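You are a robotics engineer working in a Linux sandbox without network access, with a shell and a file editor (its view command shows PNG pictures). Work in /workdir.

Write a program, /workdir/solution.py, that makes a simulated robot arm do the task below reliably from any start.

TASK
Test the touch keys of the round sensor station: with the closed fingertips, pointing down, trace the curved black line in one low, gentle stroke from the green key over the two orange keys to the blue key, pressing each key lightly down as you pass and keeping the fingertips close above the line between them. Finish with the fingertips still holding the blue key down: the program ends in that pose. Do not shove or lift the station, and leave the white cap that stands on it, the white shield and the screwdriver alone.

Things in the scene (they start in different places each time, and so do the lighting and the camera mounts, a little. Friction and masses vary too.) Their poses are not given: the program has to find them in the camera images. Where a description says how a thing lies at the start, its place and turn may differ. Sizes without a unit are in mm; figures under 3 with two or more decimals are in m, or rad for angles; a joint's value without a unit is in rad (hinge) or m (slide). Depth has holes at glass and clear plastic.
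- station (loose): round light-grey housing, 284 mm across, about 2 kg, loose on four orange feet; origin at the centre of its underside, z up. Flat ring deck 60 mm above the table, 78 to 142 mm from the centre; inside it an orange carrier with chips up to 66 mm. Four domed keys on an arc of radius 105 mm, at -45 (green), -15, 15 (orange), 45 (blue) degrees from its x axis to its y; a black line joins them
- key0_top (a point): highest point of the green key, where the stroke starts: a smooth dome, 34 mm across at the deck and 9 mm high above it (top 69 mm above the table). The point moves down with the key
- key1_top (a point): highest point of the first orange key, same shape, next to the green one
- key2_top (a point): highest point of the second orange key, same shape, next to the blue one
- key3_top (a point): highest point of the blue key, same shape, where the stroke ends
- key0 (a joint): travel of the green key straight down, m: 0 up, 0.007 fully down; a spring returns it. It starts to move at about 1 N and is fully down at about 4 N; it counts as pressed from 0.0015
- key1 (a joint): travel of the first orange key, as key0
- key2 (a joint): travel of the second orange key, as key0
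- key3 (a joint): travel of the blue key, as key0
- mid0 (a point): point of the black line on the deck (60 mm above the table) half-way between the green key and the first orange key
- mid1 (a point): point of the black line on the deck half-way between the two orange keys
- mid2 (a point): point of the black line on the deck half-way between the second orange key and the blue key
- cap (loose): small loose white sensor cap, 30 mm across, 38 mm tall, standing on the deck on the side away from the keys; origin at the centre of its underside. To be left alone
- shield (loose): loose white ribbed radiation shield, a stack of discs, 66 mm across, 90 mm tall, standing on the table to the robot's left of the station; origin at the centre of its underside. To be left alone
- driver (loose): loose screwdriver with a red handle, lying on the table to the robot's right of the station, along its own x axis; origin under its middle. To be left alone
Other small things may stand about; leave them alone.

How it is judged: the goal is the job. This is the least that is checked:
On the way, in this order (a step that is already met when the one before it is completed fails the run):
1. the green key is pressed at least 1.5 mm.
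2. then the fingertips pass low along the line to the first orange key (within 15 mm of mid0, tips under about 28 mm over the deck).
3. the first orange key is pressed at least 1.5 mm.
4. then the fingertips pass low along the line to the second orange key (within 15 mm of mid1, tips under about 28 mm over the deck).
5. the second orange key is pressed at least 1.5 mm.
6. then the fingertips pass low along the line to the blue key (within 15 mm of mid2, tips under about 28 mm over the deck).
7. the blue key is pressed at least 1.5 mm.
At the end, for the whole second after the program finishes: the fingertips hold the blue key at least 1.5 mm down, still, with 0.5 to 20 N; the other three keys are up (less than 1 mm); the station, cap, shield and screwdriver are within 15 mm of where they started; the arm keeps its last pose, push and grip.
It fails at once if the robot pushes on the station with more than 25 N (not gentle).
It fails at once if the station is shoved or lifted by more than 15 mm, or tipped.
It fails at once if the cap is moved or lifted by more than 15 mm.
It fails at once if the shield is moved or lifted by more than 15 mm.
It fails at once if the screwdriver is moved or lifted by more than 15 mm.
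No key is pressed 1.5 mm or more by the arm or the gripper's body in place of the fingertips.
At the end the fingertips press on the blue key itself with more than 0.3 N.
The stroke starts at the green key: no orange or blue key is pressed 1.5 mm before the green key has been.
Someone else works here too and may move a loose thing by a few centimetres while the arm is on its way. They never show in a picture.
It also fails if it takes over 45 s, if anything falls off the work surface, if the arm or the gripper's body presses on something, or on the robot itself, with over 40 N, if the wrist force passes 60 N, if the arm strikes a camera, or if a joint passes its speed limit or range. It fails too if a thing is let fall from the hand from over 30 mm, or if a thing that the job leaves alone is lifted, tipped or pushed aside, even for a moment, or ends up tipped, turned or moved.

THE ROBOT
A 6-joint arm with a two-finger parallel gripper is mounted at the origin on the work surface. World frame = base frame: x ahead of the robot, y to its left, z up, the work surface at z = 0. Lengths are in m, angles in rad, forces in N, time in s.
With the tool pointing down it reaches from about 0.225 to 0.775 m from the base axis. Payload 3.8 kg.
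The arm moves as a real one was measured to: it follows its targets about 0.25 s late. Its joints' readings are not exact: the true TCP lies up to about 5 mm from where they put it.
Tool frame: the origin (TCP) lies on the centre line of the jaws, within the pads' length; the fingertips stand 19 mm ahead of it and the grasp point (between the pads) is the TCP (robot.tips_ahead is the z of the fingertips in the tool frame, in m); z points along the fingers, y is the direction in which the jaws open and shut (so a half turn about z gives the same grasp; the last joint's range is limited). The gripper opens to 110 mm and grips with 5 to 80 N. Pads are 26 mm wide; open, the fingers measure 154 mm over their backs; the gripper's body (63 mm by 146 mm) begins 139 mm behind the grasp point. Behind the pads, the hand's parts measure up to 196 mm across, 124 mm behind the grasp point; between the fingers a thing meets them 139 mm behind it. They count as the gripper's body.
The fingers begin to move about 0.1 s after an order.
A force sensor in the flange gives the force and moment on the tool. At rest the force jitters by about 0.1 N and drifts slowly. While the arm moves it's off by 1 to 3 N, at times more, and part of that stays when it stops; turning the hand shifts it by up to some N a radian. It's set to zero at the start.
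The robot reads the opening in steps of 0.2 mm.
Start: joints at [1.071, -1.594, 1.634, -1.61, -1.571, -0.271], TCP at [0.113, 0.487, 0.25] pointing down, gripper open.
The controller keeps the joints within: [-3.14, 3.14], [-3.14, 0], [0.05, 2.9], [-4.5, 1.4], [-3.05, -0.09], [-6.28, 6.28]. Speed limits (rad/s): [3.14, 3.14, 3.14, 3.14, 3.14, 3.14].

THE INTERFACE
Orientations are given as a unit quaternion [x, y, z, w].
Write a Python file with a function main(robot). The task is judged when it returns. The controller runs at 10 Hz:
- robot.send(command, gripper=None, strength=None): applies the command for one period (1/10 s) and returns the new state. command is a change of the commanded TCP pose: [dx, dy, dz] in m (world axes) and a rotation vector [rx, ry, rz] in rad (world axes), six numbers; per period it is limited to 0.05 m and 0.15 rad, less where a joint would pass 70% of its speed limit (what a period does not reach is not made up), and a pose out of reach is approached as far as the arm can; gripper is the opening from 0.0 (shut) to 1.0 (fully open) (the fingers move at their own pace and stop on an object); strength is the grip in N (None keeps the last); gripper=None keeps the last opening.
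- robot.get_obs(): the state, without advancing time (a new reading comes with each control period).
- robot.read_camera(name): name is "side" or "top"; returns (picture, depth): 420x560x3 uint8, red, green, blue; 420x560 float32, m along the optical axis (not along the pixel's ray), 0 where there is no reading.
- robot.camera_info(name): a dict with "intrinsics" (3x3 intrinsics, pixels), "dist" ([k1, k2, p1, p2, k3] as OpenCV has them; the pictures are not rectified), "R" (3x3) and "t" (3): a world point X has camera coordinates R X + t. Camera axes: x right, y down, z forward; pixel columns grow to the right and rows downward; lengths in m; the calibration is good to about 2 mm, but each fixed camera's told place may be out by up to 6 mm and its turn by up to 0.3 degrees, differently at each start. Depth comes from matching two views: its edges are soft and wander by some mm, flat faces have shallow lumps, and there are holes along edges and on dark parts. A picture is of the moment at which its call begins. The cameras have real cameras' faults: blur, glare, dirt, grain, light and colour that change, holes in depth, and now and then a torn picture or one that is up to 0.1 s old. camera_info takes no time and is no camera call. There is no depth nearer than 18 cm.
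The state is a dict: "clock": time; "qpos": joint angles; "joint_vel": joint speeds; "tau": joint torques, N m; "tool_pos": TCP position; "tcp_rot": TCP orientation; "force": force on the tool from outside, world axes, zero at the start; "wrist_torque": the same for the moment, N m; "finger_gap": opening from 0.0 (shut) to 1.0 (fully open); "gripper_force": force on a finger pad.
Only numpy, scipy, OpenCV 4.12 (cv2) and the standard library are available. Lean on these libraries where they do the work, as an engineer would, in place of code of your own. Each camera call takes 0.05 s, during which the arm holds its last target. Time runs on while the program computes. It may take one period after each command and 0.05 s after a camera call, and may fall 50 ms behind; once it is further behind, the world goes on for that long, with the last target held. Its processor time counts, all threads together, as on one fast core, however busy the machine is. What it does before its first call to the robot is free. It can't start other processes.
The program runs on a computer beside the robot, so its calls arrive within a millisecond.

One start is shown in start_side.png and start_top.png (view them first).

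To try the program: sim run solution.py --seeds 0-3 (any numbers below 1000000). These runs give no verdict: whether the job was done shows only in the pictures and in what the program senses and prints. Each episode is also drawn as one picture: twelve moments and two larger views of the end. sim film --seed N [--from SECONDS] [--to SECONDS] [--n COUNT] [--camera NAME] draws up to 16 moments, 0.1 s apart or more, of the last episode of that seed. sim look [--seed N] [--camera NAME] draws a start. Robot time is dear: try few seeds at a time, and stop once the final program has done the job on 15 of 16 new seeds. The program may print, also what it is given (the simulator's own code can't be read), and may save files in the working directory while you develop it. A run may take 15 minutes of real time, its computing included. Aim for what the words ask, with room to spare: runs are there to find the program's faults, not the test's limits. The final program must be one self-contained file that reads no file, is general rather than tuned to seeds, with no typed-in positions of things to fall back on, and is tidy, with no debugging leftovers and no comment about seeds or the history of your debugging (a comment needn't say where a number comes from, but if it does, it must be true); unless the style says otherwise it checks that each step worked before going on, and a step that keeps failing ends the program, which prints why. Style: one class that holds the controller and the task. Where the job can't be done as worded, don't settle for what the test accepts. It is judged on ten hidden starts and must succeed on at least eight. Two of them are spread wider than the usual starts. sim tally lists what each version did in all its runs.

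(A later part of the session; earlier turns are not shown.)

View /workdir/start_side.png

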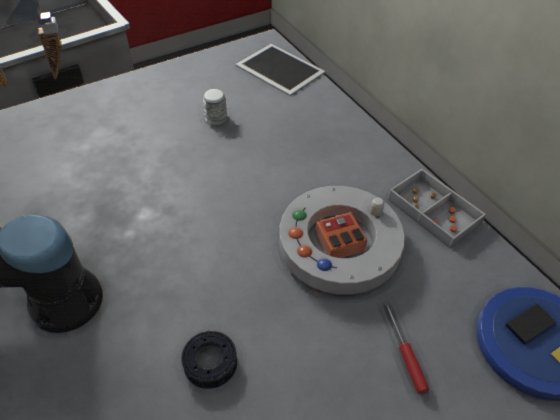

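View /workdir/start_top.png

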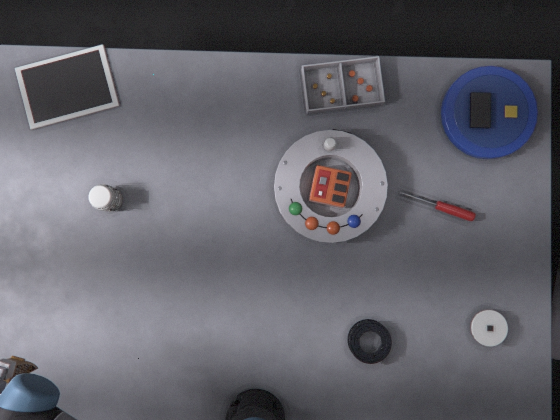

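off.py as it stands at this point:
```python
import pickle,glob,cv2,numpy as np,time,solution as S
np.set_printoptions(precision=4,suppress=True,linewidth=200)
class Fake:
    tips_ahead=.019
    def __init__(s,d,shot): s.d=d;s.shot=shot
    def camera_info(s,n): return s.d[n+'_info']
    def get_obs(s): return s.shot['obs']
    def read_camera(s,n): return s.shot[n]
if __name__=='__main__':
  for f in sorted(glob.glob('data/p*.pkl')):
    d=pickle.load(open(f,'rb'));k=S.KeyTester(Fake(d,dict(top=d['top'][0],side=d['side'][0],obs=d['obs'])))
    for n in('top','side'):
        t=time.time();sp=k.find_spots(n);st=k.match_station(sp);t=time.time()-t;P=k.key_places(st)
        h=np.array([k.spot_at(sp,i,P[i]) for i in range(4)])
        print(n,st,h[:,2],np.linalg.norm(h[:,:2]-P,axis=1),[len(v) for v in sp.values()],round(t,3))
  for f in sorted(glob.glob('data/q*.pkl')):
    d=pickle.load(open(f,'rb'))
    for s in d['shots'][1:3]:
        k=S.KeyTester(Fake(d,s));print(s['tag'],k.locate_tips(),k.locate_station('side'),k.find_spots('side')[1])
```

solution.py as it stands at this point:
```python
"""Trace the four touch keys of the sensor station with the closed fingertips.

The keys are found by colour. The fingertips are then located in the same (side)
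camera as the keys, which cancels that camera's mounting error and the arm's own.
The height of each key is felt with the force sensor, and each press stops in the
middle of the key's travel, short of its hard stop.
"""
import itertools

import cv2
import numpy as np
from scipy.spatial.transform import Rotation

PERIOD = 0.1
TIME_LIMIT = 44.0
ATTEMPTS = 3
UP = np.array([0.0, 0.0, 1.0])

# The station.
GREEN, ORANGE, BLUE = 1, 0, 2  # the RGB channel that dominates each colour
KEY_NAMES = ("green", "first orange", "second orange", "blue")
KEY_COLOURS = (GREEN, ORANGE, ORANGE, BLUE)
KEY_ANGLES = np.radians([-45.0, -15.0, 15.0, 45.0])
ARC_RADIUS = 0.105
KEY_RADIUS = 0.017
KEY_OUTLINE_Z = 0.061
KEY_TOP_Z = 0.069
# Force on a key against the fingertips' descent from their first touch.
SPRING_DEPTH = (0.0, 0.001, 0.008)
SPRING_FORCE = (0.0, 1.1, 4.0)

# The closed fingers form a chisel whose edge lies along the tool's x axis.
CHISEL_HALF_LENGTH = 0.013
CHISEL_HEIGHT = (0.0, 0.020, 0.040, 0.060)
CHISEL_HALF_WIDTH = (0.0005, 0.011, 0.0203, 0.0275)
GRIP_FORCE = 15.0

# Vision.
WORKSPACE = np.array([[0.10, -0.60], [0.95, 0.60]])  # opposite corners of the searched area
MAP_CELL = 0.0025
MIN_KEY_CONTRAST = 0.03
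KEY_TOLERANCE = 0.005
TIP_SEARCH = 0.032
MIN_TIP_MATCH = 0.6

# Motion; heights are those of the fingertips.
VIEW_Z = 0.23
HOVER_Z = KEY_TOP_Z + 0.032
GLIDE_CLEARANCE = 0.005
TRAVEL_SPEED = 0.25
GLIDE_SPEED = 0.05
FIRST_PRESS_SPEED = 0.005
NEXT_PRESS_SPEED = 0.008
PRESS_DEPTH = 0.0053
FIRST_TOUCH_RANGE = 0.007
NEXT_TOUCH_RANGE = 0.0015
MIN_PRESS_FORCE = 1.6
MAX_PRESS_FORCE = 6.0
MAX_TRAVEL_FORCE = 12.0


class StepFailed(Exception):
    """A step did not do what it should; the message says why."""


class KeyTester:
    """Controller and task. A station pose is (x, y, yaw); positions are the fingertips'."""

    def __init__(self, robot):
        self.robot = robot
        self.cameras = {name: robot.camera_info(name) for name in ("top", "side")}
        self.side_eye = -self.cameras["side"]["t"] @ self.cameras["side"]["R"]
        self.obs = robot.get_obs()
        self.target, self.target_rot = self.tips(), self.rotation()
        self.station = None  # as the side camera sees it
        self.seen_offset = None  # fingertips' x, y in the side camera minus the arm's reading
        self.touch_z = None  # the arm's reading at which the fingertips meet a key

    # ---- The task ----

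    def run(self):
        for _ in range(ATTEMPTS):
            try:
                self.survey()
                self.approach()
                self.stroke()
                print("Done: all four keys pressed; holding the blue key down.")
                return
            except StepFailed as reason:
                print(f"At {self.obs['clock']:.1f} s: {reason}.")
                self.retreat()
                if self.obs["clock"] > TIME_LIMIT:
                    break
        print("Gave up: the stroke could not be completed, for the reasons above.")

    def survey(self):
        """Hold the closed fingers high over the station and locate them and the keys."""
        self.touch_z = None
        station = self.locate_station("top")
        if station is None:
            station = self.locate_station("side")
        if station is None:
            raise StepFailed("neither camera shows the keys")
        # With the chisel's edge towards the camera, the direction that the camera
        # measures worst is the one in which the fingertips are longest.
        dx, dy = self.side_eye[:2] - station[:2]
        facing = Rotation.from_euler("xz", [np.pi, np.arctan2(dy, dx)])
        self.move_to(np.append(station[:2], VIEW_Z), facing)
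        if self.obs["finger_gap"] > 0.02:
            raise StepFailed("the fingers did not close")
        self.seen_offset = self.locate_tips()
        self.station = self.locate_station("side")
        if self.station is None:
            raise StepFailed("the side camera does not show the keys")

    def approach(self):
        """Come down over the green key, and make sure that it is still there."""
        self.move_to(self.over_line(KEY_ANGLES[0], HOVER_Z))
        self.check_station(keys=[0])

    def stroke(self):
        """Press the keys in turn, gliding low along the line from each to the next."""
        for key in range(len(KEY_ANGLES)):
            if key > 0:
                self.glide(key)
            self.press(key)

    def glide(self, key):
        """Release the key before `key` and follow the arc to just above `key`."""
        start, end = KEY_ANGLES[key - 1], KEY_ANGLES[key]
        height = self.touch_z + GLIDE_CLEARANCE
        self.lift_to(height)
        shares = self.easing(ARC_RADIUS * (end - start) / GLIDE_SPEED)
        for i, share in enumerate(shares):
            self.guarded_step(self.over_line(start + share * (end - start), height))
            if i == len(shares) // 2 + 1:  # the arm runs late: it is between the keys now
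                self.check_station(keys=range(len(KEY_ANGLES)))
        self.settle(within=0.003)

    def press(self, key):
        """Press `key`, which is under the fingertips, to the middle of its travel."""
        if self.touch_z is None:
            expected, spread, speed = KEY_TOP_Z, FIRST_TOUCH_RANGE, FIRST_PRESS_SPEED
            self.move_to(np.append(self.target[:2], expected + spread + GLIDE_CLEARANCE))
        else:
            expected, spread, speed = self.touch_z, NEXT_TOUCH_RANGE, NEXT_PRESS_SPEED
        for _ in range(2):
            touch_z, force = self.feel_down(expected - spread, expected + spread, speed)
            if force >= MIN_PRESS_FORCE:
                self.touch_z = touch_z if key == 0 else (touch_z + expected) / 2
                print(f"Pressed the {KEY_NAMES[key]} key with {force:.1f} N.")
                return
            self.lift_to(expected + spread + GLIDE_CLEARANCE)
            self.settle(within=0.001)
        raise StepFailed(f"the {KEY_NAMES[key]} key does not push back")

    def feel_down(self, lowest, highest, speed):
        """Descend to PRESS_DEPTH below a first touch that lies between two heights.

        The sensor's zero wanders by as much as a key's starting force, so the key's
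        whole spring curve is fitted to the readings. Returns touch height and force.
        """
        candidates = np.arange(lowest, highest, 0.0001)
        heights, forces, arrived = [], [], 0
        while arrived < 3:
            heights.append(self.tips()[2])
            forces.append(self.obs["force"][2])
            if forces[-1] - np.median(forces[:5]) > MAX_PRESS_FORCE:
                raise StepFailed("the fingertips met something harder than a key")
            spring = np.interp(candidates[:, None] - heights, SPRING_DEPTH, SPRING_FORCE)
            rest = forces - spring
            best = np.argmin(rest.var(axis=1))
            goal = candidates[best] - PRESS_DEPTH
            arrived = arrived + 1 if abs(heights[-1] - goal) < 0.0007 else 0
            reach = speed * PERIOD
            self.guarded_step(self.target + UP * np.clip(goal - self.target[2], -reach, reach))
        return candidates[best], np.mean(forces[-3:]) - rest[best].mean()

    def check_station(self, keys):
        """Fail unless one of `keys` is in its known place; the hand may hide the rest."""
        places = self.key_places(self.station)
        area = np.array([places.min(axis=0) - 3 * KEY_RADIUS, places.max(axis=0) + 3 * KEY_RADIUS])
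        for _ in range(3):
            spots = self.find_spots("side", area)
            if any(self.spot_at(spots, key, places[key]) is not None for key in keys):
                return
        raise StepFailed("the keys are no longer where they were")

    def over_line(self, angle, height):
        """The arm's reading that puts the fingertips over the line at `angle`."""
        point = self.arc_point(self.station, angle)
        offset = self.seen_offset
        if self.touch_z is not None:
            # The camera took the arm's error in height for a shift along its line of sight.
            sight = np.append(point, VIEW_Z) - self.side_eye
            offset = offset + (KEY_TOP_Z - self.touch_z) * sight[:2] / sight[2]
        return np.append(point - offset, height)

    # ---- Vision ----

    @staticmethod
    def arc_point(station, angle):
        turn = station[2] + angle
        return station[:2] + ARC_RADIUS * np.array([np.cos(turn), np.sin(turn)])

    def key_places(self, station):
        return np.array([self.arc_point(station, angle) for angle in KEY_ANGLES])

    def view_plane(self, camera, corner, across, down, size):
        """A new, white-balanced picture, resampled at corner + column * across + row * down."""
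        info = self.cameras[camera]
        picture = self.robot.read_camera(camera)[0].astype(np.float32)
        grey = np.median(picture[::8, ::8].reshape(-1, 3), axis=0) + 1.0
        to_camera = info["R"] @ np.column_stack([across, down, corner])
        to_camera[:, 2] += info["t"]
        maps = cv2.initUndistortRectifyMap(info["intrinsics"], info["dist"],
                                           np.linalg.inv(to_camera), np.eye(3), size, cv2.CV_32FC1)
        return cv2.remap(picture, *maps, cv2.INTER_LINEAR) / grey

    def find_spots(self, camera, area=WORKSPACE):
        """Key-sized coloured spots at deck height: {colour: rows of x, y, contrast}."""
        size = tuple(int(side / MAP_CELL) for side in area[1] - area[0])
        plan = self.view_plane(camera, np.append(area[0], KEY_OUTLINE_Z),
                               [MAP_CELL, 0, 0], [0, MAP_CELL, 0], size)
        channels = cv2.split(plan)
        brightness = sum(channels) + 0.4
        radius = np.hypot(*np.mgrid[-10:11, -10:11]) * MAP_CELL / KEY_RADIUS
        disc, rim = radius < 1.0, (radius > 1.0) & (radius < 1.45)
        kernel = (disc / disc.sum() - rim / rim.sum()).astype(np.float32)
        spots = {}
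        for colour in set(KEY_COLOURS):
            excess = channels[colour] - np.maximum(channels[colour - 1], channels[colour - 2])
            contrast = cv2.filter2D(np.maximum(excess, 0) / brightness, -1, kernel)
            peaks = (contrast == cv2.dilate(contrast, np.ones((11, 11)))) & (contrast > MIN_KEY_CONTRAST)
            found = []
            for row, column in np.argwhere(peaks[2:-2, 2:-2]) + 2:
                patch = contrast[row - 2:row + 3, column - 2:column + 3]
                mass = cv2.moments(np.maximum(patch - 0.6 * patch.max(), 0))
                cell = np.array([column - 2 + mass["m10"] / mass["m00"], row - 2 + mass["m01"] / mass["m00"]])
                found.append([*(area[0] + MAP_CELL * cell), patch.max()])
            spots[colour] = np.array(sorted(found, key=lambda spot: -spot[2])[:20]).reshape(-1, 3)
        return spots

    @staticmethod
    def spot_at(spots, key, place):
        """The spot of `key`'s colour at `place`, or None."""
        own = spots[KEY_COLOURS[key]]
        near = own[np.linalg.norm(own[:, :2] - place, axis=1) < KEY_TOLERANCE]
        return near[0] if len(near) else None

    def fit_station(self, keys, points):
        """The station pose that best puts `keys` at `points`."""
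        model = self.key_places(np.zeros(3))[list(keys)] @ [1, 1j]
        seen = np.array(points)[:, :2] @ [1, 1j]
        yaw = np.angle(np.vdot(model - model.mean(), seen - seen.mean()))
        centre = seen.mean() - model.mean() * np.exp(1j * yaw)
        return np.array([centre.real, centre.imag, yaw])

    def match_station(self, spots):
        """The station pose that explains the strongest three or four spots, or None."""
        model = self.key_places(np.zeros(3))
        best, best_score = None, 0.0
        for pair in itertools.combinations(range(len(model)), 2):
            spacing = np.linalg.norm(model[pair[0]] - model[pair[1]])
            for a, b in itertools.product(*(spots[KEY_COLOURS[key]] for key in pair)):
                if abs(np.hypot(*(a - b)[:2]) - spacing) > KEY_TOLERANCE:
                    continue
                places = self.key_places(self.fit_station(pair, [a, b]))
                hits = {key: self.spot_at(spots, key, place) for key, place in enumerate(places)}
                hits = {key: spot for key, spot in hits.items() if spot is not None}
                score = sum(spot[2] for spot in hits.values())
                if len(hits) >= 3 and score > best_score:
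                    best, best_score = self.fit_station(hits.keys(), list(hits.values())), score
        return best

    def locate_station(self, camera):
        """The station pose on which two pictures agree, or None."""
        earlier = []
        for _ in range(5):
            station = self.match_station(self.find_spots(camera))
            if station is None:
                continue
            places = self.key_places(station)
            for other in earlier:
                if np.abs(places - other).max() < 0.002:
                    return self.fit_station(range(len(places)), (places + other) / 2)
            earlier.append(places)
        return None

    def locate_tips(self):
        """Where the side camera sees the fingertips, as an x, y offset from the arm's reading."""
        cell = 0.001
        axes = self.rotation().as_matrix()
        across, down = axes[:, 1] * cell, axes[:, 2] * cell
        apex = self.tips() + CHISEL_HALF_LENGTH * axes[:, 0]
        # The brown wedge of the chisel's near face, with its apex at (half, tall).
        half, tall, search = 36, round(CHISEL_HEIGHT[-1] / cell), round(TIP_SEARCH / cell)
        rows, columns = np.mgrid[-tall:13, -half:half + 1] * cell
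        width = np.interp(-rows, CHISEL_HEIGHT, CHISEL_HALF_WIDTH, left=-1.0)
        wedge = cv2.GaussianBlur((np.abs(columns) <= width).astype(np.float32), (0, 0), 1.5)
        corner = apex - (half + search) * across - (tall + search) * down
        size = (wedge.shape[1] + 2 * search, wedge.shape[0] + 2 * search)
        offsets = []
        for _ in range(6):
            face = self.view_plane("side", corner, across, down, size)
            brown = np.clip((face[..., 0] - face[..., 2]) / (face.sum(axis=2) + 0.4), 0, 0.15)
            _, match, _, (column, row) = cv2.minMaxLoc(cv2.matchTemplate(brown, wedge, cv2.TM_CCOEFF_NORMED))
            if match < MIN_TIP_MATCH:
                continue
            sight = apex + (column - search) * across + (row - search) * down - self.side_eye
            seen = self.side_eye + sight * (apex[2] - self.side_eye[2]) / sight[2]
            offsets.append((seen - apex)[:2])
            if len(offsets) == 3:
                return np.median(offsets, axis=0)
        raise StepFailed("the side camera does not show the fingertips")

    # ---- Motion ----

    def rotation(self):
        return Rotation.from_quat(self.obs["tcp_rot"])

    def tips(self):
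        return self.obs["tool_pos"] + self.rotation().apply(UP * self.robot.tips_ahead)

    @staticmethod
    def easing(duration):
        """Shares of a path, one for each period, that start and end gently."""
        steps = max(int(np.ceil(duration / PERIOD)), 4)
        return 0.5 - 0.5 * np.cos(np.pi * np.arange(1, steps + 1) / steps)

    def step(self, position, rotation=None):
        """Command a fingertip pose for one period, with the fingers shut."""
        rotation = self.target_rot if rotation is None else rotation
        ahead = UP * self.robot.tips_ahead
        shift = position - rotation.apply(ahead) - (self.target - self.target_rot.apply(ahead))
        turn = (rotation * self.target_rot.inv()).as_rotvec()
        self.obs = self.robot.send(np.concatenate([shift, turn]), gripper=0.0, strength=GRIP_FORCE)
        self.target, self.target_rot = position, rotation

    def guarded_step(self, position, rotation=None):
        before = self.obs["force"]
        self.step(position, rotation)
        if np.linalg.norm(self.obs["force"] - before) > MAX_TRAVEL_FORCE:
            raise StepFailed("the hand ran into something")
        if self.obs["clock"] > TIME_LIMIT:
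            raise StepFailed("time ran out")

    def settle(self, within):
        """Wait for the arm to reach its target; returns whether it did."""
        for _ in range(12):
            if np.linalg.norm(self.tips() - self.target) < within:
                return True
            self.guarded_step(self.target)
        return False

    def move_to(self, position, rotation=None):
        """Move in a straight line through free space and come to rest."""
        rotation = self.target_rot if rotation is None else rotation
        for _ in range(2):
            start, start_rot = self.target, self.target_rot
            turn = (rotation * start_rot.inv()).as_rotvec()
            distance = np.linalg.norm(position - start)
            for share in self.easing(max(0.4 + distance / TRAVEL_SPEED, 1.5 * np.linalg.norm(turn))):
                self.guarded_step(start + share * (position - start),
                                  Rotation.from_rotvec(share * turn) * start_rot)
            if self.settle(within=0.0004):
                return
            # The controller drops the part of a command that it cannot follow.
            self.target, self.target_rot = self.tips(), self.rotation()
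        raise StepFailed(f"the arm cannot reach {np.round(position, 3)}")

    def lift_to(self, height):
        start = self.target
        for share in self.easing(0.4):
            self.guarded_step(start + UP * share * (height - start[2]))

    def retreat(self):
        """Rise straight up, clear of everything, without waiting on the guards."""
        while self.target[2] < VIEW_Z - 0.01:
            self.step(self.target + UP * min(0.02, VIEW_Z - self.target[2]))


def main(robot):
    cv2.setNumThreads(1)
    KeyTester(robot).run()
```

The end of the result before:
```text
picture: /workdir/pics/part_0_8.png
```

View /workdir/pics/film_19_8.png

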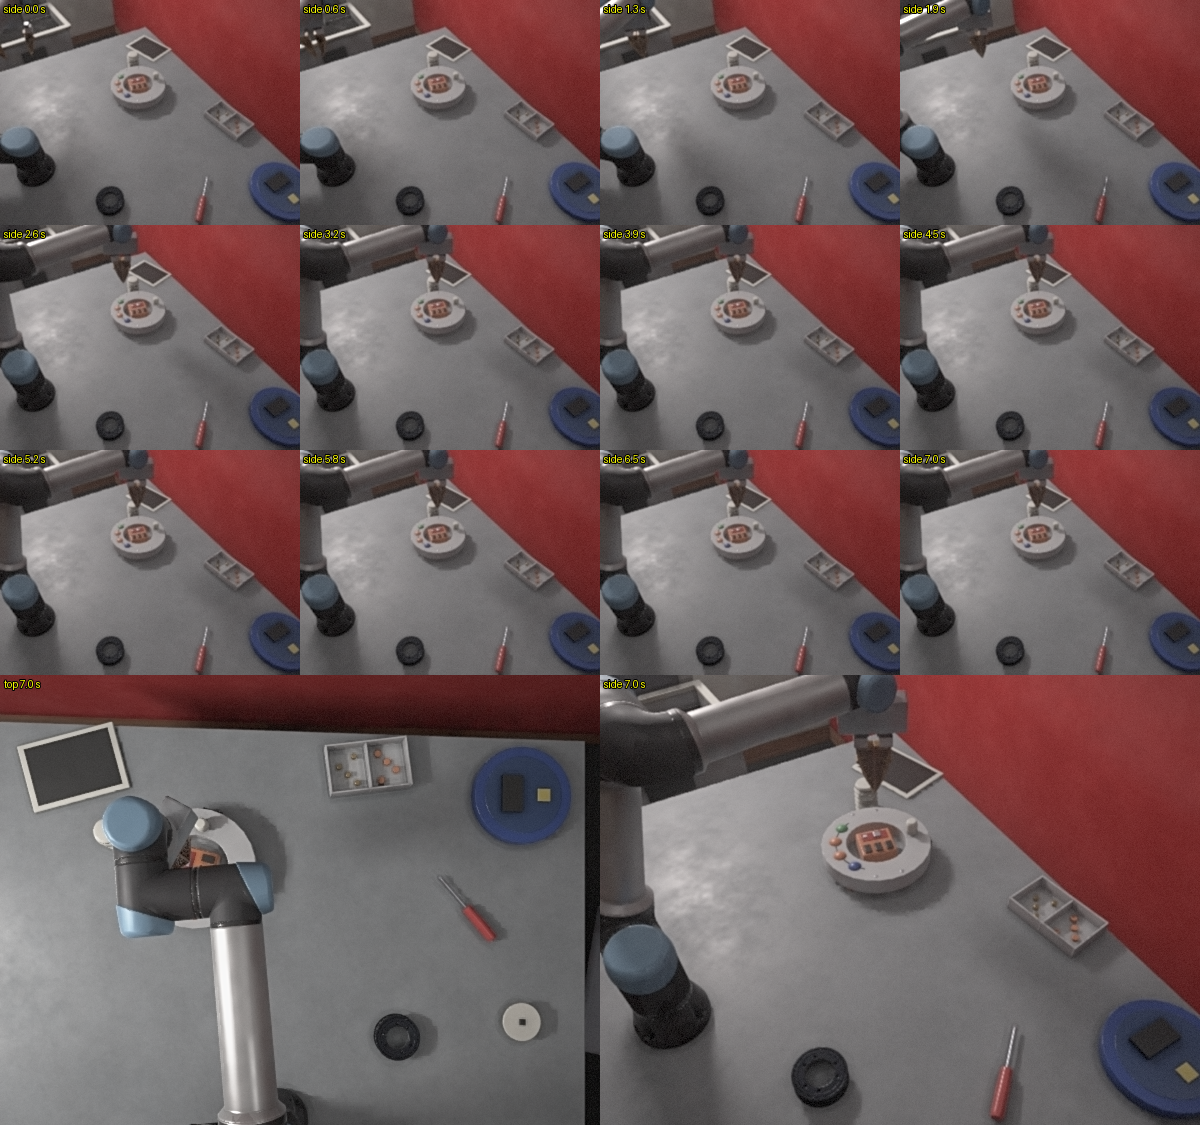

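```bash
cd /workdir; cat > tail2.txt <<'E'


import pickle, time
def main(robot):
    k=KeyTester(robot); d={n+'_info':k.cameras[n] for n in k.cameras}
    def shot(): return dict(top=robot.read_camera('top'), side=robot.read_camera('side'), obs=robot.get_obs())
    d['shots']=[shot()]
    try: k.survey()
    except StepFailed as e: print(e)
    d['shots']+=[shot(),shot()]
    pickle.dump(d, open('data/s%d.pkl'%(time.time()*1000),'wb'))
E
cat solution.py tail2.txt > dev2.py; sim run dev2.py --seeds 8-8 | grep -v -e peaks -e drawn;  sim run dev2.py --seeds 10-21 | grep -v -e peaks -e drawn
cp solution.py sol_old.py
python3 - <<'E'
s=open('solution.py').read()
def r(a,b):
    global s
    assert a in s,a
    s=s.replace(a,b)
r('''        info = self.cameras[camera]
        picture = self.robot.read_camera(camera)[0].astype(np.float32)
        grey = np.median(picture[::8, ::8].reshape(-1, 3), axis=0) + 1.0
        to_camera''','''        picture = self.robot.read_camera(camera)[0].astype(np.float32)
        table = self.resample(camera, picture, [0.2, -0.35, 0], [0.02, 0, 0], [0, 0.02, 0], (28, 35))
        grey = np.median(table.reshape(-1, 3), axis=0) + 1.0
        return self.resample(camera, picture, corner, across, down, size) / grey

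    def resample(self, camera, picture, corner, across, down, size):
        """What `picture` shows at the world points corner + column * across + row * down."""
        info = self.cameras[camera]
        to_camera''')
r('"""A new, white-balanced picture, resampled at corner + column * across + row * down."""','"""A new picture of a plane, with the grey table as its white balance."""')
r("cv2.INTER_LINEAR) / grey","cv2.INTER_LINEAR)")
r('''        channels = cv2.split(plan)
        brightness = sum(channels) + 0.4
''','''        chroma = (plan + 0.13) / (plan.sum(axis=2, keepdims=True) + 0.39)
''')
r('''        spots = {}
''','''        channels = cv2.split(cv2.filter2D(chroma, -1, kernel))
        spots = {}
''')
r('''            excess = channels[colour] - np.maximum(channels[colour - 1], channels[colour - 2])
            contrast = cv2.filter2D(np.maximum(excess, 0) / brightness, -1, kernel)
''','''            contrast = channels[colour] - np.maximum(channels[colour - 1], channels[colour - 2])
''')
r("MIN_KEY_CONTRAST = 0.03","MIN_KEY_CONTRAST = 0.015")
open('solution.py','w').write(s)
E
cat > off2.py <<'E'
from off import *
cv2.setNumThreads(1)
out=[]
mt=cv2.minMaxLoc;M=[]
def mm(x): r=mt(x);M.append(r[1]);return r
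cv2.minMaxLoc=mm
for f in sorted(glob.glob('data/s*.pkl')):
    d=pickle.load(open(f,'rb'));print(f)
    for n,i in(('top',0),('side',0),('side',1)):
        k=S.KeyTester(Fake(d,d['shots'][i]));sp=k.find_spots(n);st=k.match_station(sp)
        if st is None: print(n,None);continue
        P=k.key_places(st);h=[k.spot_at(sp,i,P[i]) for i in range(4)];h=np.array([np.zeros(3) if x is None else x for x in h])
        print(' ',n,st,h[:,2],(np.linalg.norm(h[:,:2]-P,axis=1)*1e3).round(1),[len(v) for v in sp.values()],[int((sp[S.KEY_COLOURS[i]][:,2]>h[i,2]).sum()) for i in range(4)])
    for i in(1,2):
        k=S.KeyTester(Fake(d,d['shots'][i]))
        try: print('   tips',k.locate_tips()*1e3,round(M[-1],2),end='')
        except S.StepFailed: print('   tips fail',M[-1],end='')
    print()
    I=d['side_info'];u,v=cv2.projectPoints(k.tips()[None],cv2.Rodrigues(I['R'])[0],I['t'],I['intrinsics'],I['dist'])[0].ravel()
    out.append(cv2.resize(cv2.getRectSubPix(d['shots'][1]['side'][0],(130,170),(u,v+35))[...,::-1],None,fx=3,fy=3,interpolation=cv2.INTER_CUBIC))
while len(out)%5: out.append(out[0]*0)
cv2.imwrite('a.png',np.vstack([np.hstack(out[i:i+5]) for i in range(0,len(out),5)]))
E
python3 off2.py
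```

View /workdir/a.png

```text
seed 8: ran (5.76 s, 0.46 s of it while the program computed)
  printed:
    the side camera does not show the keys
1 run
seed 10: ran (5.58 s, 0.23 s of it while the program computed)
seed 11: ran (5.4 s, 0.15 s of it while the program computed)
seed 12: ran (5.79 s, 0.24 s of it while the program computed)
seed 13: ran (5.78 s, 0.23 s of it while the program computed)
seed 14: ran (5.86 s, 0.31 s of it while the program computed)
seed 15: ran (6.13 s, 0.28 s of it while the program computed)
seed 16: ran (5.39 s, 0.24 s of it while the program computed)
seed 17: ran (6.11 s, 0.26 s of it while the program computed)
seed 18: ran (6.02 s, 0.27 s of it while the program computed)
seed 19: ran (5.76 s, 0.21 s of it while the program computed)
seed 20: ran (6.03 s, 0.18 s of it while the program computed)
seed 21: ran (5.68 s, 0.23 s of it while the program computed)
12 run
data/s1799217700601.pkl
  top [0.5963 0.2041 2.899 ] [0.1141 0.1544 0.1532 0.1445] [0.5 0.2 0.2 0.1] [20, 5, 20] [0, 2, 3, 0]
  side [0.5923 0.1957 2.8969] [0.0775 0.1108 0.1122 0.1071] [0.9 0.2 0.4 0.4] [20, 5, 20] [0, 4, 3, 0]
  side [0.5923 0.1957 2.8968] [0.076  0.1099 0.1109 0.1062] [0.9 0.2 0.4 0.4] [20, 4, 20] [0, 5, 3, 0]
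   tips [ -5.8657 -17.9599] 0.96   tips [ -5.8657 -17.9599] 0.96
data/s1799217719758.pkl
  top [ 0.552   0.1146 -1.4642] [0.0791 0.0884 0.1032 0.1176] [0.6 0.8 0.4 0.6] [19, 1, 20] [0, 3, 2, 0]
  side [ 0.5617  0.1191 -1.4661] [0.0722 0.1274 0.1275 0.116 ] [0.2 0.3 0.3 0.1] [20, 1, 20] [0, 2, 1, 0]
  side [ 0.5618  0.119  -1.4683] [0.072  0.1278 0.1276 0.1189] [0.2 0.2 0.3 0.2] [20, 1, 20] [0, 0, 1, 0]
   tips [ 0.3181 -1.5537] 0.98   tips [ 0.3181 -1.5537] 0.98
data/s1799217720450.pkl
  top [0.5511 0.049  1.2425] [0.1047 0.1511 0.1529 0.1467] [0.2 0.1 0.1 0.2] [20, 2, 20] [0, 3, 1, 0]
  side [0.549  0.0583 1.2431] [0.075  0.1228 0.1204 0.1017] [0.2 0.1 0.1 0.1] [20, 1, 20] [0, 2, 3, 0]
  side [0.5489 0.0584 1.2432] [0.0744 0.1217 0.1157 0.1047] [0.2 0.1 0.1 0.2] [20, 2, 20] [0, 2, 3, 0]
   tips [-2.9352  2.9522] 0.98   tips [-3.8081  3.4427] 0.98
data/s1799217720478.pkl
  top [ 0.6616  0.1377 -2.7989] [0.1178 0.1428 0.1472 0.1479] [0.2 0.1 0.2 0.2] [20, 2, 20] [0, 3, 2, 0]
  side [ 0.6529  0.1404 -2.7879] [0.0872 0.1209 0.1214 0.1197] [0.2 0.2 0.3 0.3] [20, 1, 20] [0, 3, 2, 0]
  side [ 0.653   0.1405 -2.7868] [0.0841 0.1167 0.116  0.1079] [0.3 0.3 0.4 0.3] [20, 1, 20] [0, 2, 3, 0]
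   tips [-11.1298  -0.5455] 0.99   tips [-11.1298  -0.5452] 0.99
data/s1799217721357.pkl
  top [ 0.5964  0.0212 -3.0019] [0.1022 0.1394 0.1434 0.1399] [0.3 0.1 0.1 0.1] [20, 3, 20] [0, 3, 2, 0]
  side [ 0.5871  0.0188 -3.0012] [0.0565 0.0986 0.107  0.1113] [0.2 0.5 0.2 0.5] [20, 1, 20] [0, 4, 3, 0]
  side [ 0.5871  0.0188 -3.001 ] [0.0568 0.0996 0.1071 0.1114] [0.2 0.5 0.2 0.5] [20, 1, 20] [0, 4, 3, 0]
   tips [-6.3913 -4.1765] 0.98   tips [-6.3913 -4.1765] 0.98
data/s1799217737165.pkl
  top [0.6877 0.0327 2.7747] [0.1058 0.1606 0.1603 0.1604] [0.1 0.  0.2 0.1] [20, 1, 20] [0, 2, 3, 0]
  side [0.6853 0.0277 2.7722] [0.0573 0.0594 0.0556 0.0819] [1.2 0.4 0.7 0.4] [20, 1, 20] [0, 4, 5, 1]
  side [0.6853 0.0277 2.7722] [0.0575 0.0593 0.0552 0.0818] [1.2 0.4 0.7 0.4] [20, 1, 20] [0, 4, 5, 1]
   tips [-8.3663 -7.5983] 0.99   tips [-8.3663 -7.5982] 0.99
data/s1799217737305.pkl
  top [ 0.5396 -0.0343  1.5642] [0.118  0.1471 0.151  0.1446] [0.1 0.1 0.1 0. ] [20, 1, 20] [0, 3, 2, 0]
  side [ 0.5384 -0.0424  1.5629] [0.0849 0.1067 0.1097 0.1135] [0.7 0.7 0.1 0.2] [20, 1, 20] [0, 3, 2, 0]
  side [ 0.5383 -0.0425  1.5635] [0.086  0.1039 0.1059 0.1111] [0.5 0.9 0.3 0.4] [20, 1, 20] [0, 3, 2, 0]
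   tips [-6.3385 -6.3601] 0.98   tips [-6.3386 -6.36  ] 0.98
data/s1799217737916.pkl
  top [0.5185 0.089  1.1329] [0.0961 0.1578 0.1584 0.1531] [0.2 0.3 0.1 0.2] [20, 2, 20] [0, 3, 2, 0]
  side [0.5223 0.092  1.1353] [0.069  0.1322 0.1256 0.1242] [0.3 0.3 0.1 0.3] [20, 1, 20] [0, 2, 3, 0]
  side [0.5222 0.092  1.1348] [0.0684 0.1317 0.1256 0.1236] [0.3 0.3 0.1 0.3] [20, 1, 20] [0, 2, 3, 0]
   tips [-2.3053 -7.1244] 0.99   tips [-2.3053 -7.1244] 0.99
data/s1799217739568.pkl
  top [ 0.5071 -0.1482  1.9073] [0.1192 0.155  0.1588 0.145 ] [0.1 0.  0.1 0.1] [20, 2, 20] [0, 3, 2, 0]
  side [ 0.5114 -0.1551  1.9103] [0.1002 0.1355 0.1369 0.12  ] [0.3 0.2 0.1 0.1] [20, 11, 20] [0, 2, 1, 0]
  side [ 0.5114 -0.1552  1.9083] [0.0997 0.1346 0.1418 0.1199] [0.2 0.3 0.2 0.1] [20, 20, 20] [0, 2, 1, 0]
   tips [-6.2815 -3.9449] 0.99   tips [-5.7428 -3.1465] 0.98
data/s1799217754674.pkl
  top [ 0.5979 -0.0393  1.1598] [0.1036 0.1096 0.1067 0.1526] [0.6 0.5 0.5 0.6] [20, 3, 20] [0, 3, 4, 0]
  side [ 0.5976 -0.0324  1.1538] [0.0705 0.0924 0.0836 0.0972] [0.2 0.3 0.4 0.2] [20, 1, 20] [0, 3, 4, 0]
  side [ 0.5976 -0.0328  1.1569] [0.0694 0.0949 0.0819 0.0954] [0.2 0.1 0.6 0.5] [20, 1, 20] [0, 3, 4, 0]
   tips [-3.878   1.4648] 0.95   tips [-3.878   1.4648] 0.95
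data/s1799217754716.pkl
  top [0.6316 0.0903 2.0951] [0.1051 0.16   0.1597 0.1442] [0.3 0.2 0.2 0.1] [20, 2, 20] [0, 0, 1, 0]
  side [0.631  0.088  2.0948] [0.0762 0.131  0.1273 0.1159] [0.1 0.3 0.  0.3] [20, 1, 20] [0, 2, 3, 0]
  side [0.631  0.0881 2.0952] [0.0758 0.131  0.127  0.1151] [0.2 0.4 0.  0.3] [20, 1, 20] [0, 2, 3, 0]
   tips [-0.6932 -1.084 ] 0.99   tips [-0.6932 -1.084 ] 0.99
data/s1799217755488.pkl
  top [ 0.5682 -0.1017 -1.8779] [0.1164 0.1373 0.1344 0.1566] [0.2 0.1 0.1 0.2] [20, 4, 20] [0, 2, 3, 0]
  side [ 0.5691 -0.1003 -1.8777] [0.1015 0.1338 0.1329 0.144 ] [0.4 0.5 0.1 0.2] [20, 2, 20] [0, 2, 3, 0]
  side [ 0.5691 -0.1003 -1.8776] [0.101  0.1336 0.1321 0.143 ] [0.4 0.5 0.1 0.2] [20, 2, 20] [0, 2, 3, 0]
   tips [-4.0552 -8.8723] 1.0   tips [-4.0552 -8.8722] 1.0
data/s1799217757224.pkl
  top [0.5543 0.0166 1.5181] [0.1076 0.1469 0.1519 0.1435] [0.3 0.1 0.1 0.3] [20, 1, 20] [0, 3, 2, 0]
  side [0.5416 0.0031 1.5116] [0.0798 0.1215 0.1138 0.1037] [0.5 0.3 0.2 0.6] [20, 1, 20] [0, 1, 3, 0]
  side [0.5417 0.0032 1.5121] [0.0784 0.1252 0.1162 0.1144] [0.3 0.3 0.2 0.5] [20, 9, 20] [0, 1, 2, 0]
   tips [ -9.4357 -11.5104] 0.96   tips [ -9.4358 -11.5101] 0.97
```

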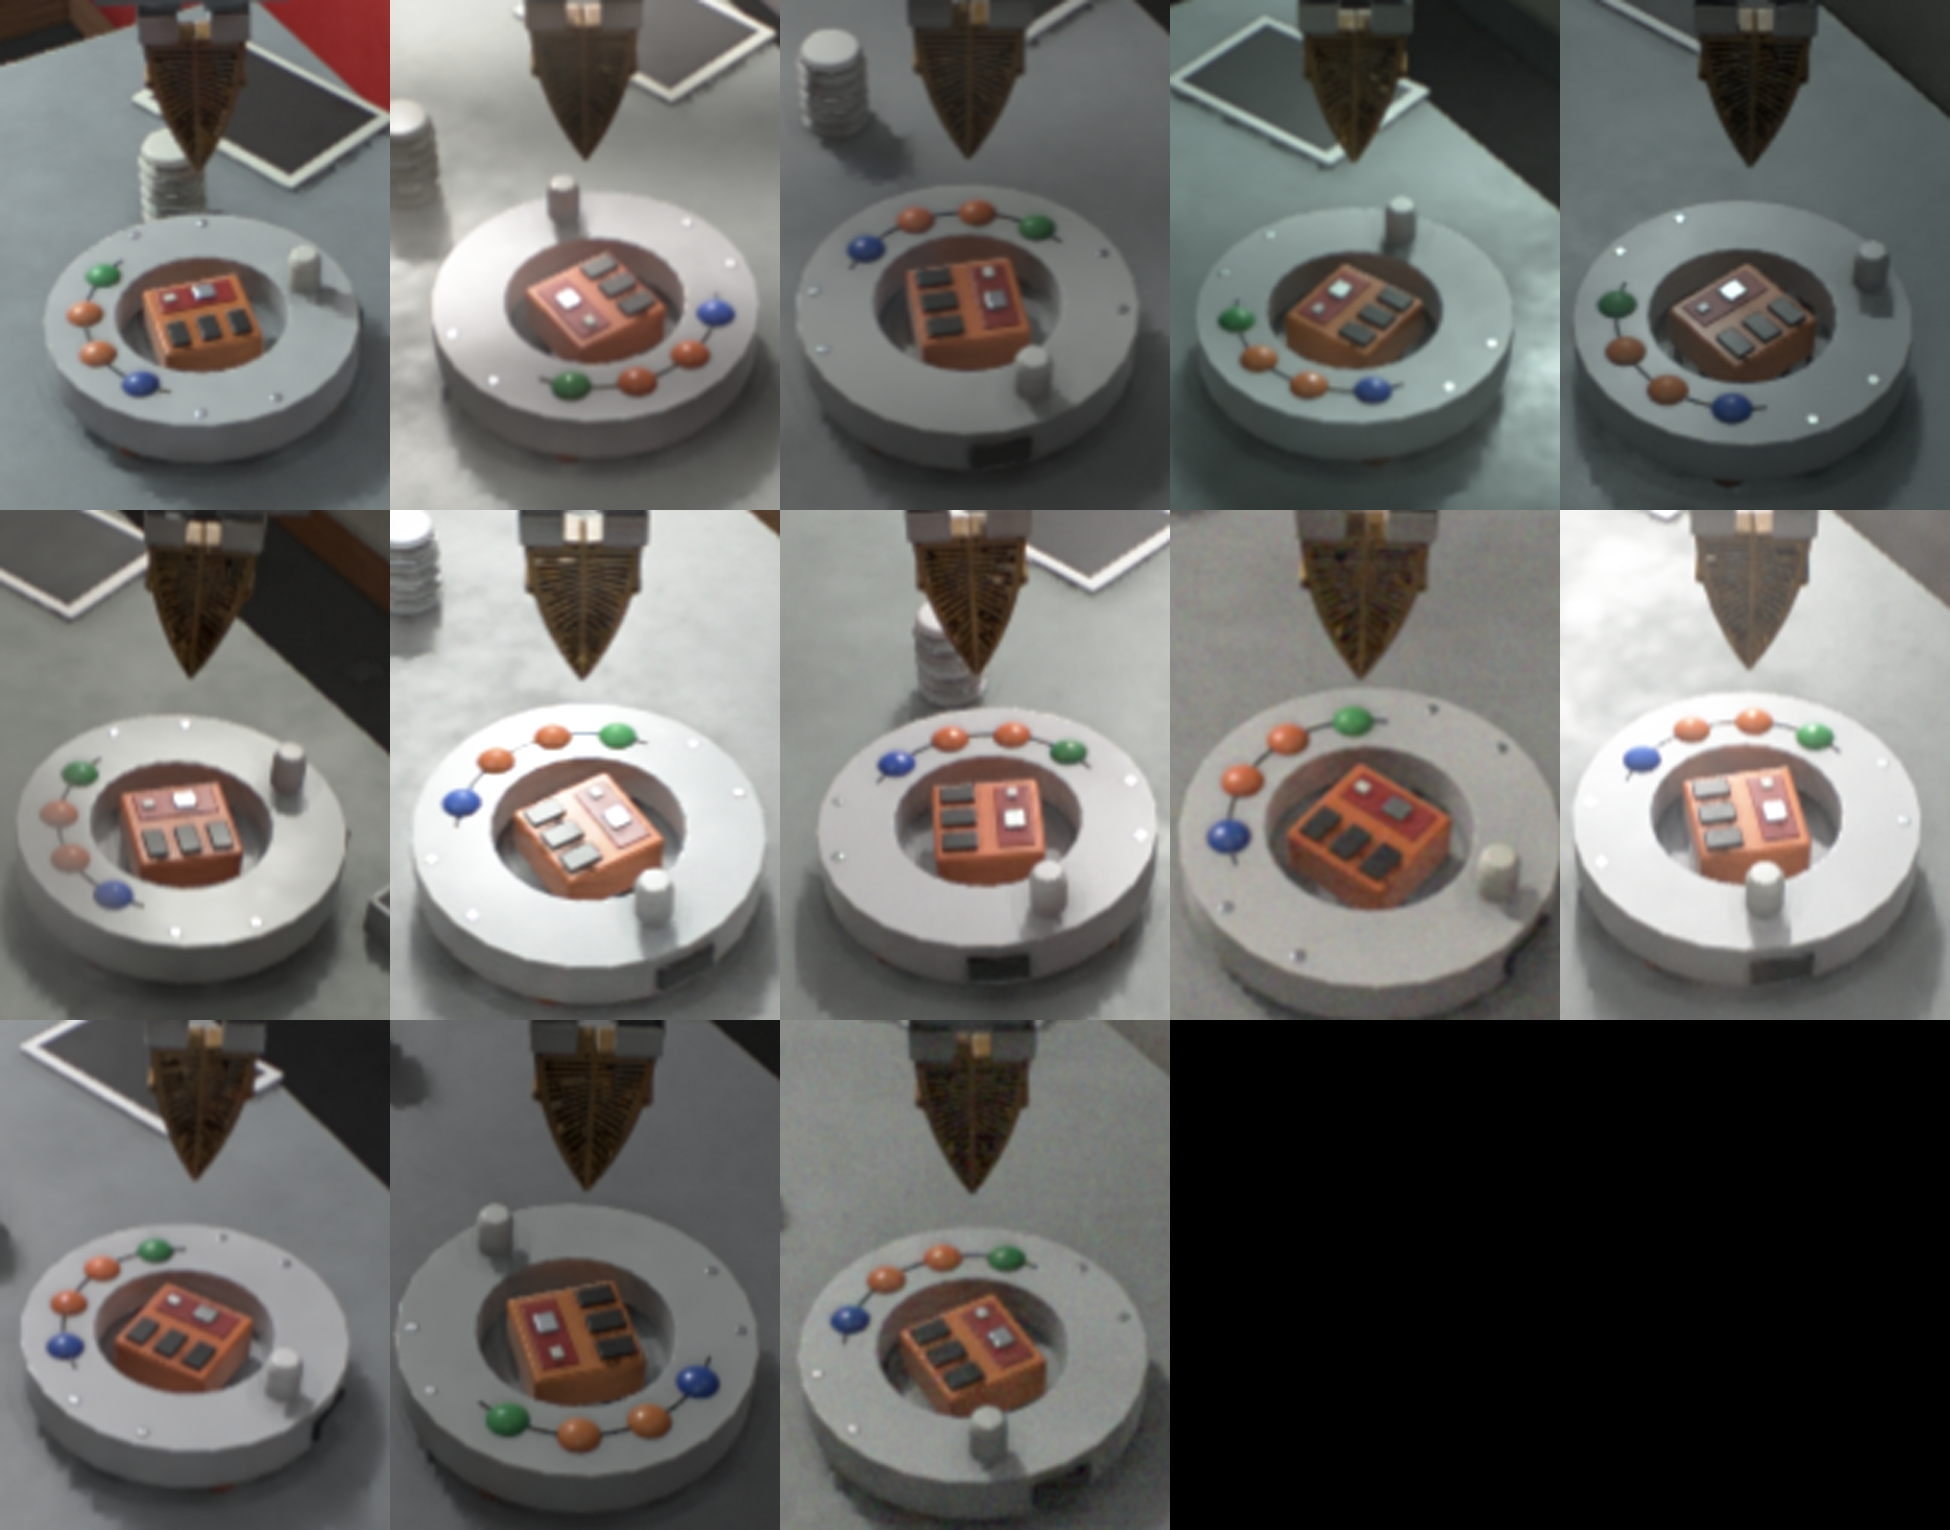

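```bash
cd /workdir; python3 - <<'E'
s=open('solution.py').read()
def r(a,b):
    global s
    assert a in s,a
    s=s.replace(a,b)
r('''The keys are found by colour. The fingertips are then located in the same (side)
camera as the keys, which cancels that camera's mounting error and the arm's own.
''','''The keys are found by colour in the side camera, which sees them under the arm. The
fingertips are located in it too, which cancels its mounting error and the arm's own.
''')
r("TIME_LIMIT = 44.0","TIME_LIMIT = 43.5")
r("MIN_KEY_CONTRAST = 0.015","MIN_KEY_CONTRAST = 0.02")
r("VIEW_Z = 0.23\n","VIEW_Z = 0.23\nVIEW_REACH = 0.68\n")
r("MAX_TRAVEL_FORCE","MAX_FORCE_JUMP")
r('''        self.cameras = {name: robot.camera_info(name) for name in ("top", "side")}
        self.side_eye = -self.cameras["side"]["t"] @ self.cameras["side"]["R"]
''','''        self.camera = robot.camera_info(CAMERA)
        self.eye = -self.camera["t"] @ self.camera["R"]
''')
s=s.replace("self.side_eye","self.eye")
r("# Vision.\n",'# Vision.\nCAMERA = "side"\n')
r("as the side camera sees it","as the camera sees it");r("in the side camera minus","in the camera minus")
r('''        station = self.locate_station("top")
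        if station is None:
            station = self.locate_station("side")
        if station is None:
            raise StepFailed("neither camera shows the keys")
''','''        centre = self.locate_station()[:2]
        centre *= min(1.0, VIEW_REACH / np.linalg.norm(centre))
''')
r("self.eye[:2] - station[:2]","self.eye[:2] - centre");r("np.append(station[:2], VIEW_Z)","np.append(centre, VIEW_Z)")
r('''        self.station = self.locate_station("side")
        if self.station is None:
            raise StepFailed("the side camera does not show the keys")
''','''        self.station = self.locate_station()
''')
r('self.find_spots("side", area)','self.find_spots(area)')
r("view_plane(self, camera, ","view_plane(self, ");r("read_camera(camera)","read_camera(CAMERA)")
s=s.replace("self.resample(camera, ","self.resample(");r("resample(self, camera, ","resample(self, ")
r("info = self.cameras[camera]","info = self.camera")
r("find_spots(self, camera, area","find_spots(self, area");r("self.view_plane(camera, ","self.view_plane(");r('self.view_plane("side", ',"self.view_plane(")
r('''    def locate_station(self, camera):
        """The station pose on which two pictures agree, or None."""''','''    def locate_station(self):
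        """The station pose on which two pictures agree."""''')
r("self.find_spots(camera)","self.find_spots()")
r('''            earlier.append(places)
        return None''','''            earlier.append(places)
        raise StepFailed("the camera does not show the keys")''')
r("Where the side camera sees","Where the camera sees");r("the side camera does not show the fingertips","the camera does not show the fingertips")
r("best, best_score = None, 0.0","best, best_score = None, (3, 0.0)")
r("score = sum(spot[2] for spot in hits.values())\n                if len(hits) >= 3 and score","score = (len(hits), sum(spot[2] for spot in hits.values()))\n                if score")
r("explains the strongest three or four spots, or None","puts four keys, or else three, on the strongest spots, or None")
r("                self.stroke()\n","                self.stroke()\n                self.hold()\n")
r('''    def glide(self, key):''','''    def hold(self):
        """Let the arm come to rest on the last key, and make sure that it stays pressed."""
        pressed = self.obs["force"][2]
        for _ in range(6):
            self.guarded_step(self.target)
        if abs(self.obs["force"][2] - pressed) > MIN_PRESS_FORCE:
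            raise StepFailed("the force on the blue key is not steady")

    def glide(self, key):''')
r('''    def guarded_step(self, position, rotation=None):
''','''    def guarded_step(self, position, rotation=None):
        """A step that fails on a sudden force, or when time is up."""
''')
r('''    def lift_to(self, height):
''','''    def lift_to(self, height):
        """Start straight up to `height`, without waiting for the arm to get there."""
''')
open('solution.py','w').write(s)
s=open('tail.txt').read()
r("locate_station(s, c)","locate_station(s)");r("locate_station(c)","locate_station()");r("'clock'], c, None","'clock'], None");r("info=k.cameras","info={'side':k.camera}")
open('tail.txt','w').write(s)
E
cat > inj.txt <<'E'

class Inj(Dev):
    n=0
    def survey(s):
        super().survey(); s.n+=1
        a=s.station[2]+KEY_ANGLES[0]
        if s.n<=2: s.station[:2]+=0.028*np.array([np.sin(a),-np.cos(a)])
    def check_station(s,keys):
        if s.n!=2: super().check_station(keys)
Dev=Inj
E
mv data/r*.pkl old; cat solution.py tail.txt inj.txt > dev3.py; sim run dev3.py --seeds 8-8
python3 -c "
import pickle,glob,numpy as np
np.set_printoptions(precision=4,suppress=True)
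L=pickle.load(open(glob.glob('data/r*')[0],'rb'))['log'];i=L[:,9].argmax();print(L[i-6:i+4][:,[0,3,6,7,8,9]])"
```

```text
seed 8: ran (36.62 s, 0.32 s of it while the program computed)
  peaks (forces smoothed over 0.04 s; joint_speed as a share of its limit): {'wrist_N': 8.55, 'joint_speed': 0.2}
  printed:
      t=0.0 [0.5923 0.1957 2.897 ]
      tips [ -5.8 -18.3]
      t=3.4 [0.5923 0.1957 2.8971]
    At 5.5 s: the keys are no longer where they were.
      t=6.2 [0.5923 0.1958 2.8972]
      tips [ -5.8 -17.8]
      t=7.9 [0.5923 0.1957 2.897 ]
    At 14.9 s: the fingertips met something harder than a key.
      t=15.7 [0.5923 0.1957 2.8972]
      tips [ -5.8 -17.8]
      t=17.4 [0.5923 0.1957 2.897 ]
      t=23.8 touch 72.5  dF [-0.3  0.   2.5]
    Pressed the green key with 2.5 N.
      t=27.5 touch 72.4  dF [-0.4  0.1  2.8]
    Pressed the first orange key with 2.8 N.
      t=31.1 touch 73.4  dF [0.  0.  2.1]
    Pressed the second orange key with 2.0 N.
      t=34.7 touch 72.9  dF [-0.4  0.3  2.7]
    Pressed the blue key with 2.7 N.
    Done: all four keys pressed; holding the blue key down.
seed 8 drawn, picture: /workdir/pics/film_33_8.png
1 run
[[14.3083  0.0645  0.0657 -0.2954  1.1979 -0.1135]
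 [14.4083  0.064   0.0652  0.1573  1.073  -0.3605]
 [14.5083  0.0635  0.0647  0.0457  1.3267 -0.147 ]
 [14.6083  0.063   0.0642  0.1381  1.6423 -0.2943]
 [14.7083  0.0625  0.0637 -0.0858  0.9108  0.3141]
 [14.8083  0.062   0.0634 -1.0323  0.7594  3.293 ]
 [14.9083  0.0615  0.0631 -2.7624  0.3112  6.1621]
 [15.0083  0.0815  0.0632 -2.5361  0.2055  5.36  ]
 [15.1083  0.1015  0.068  -0.3995  1.5302 -1.6176]
 [15.2083  0.1215  0.0801 -0.1563  1.3741 -1.9191]]
```

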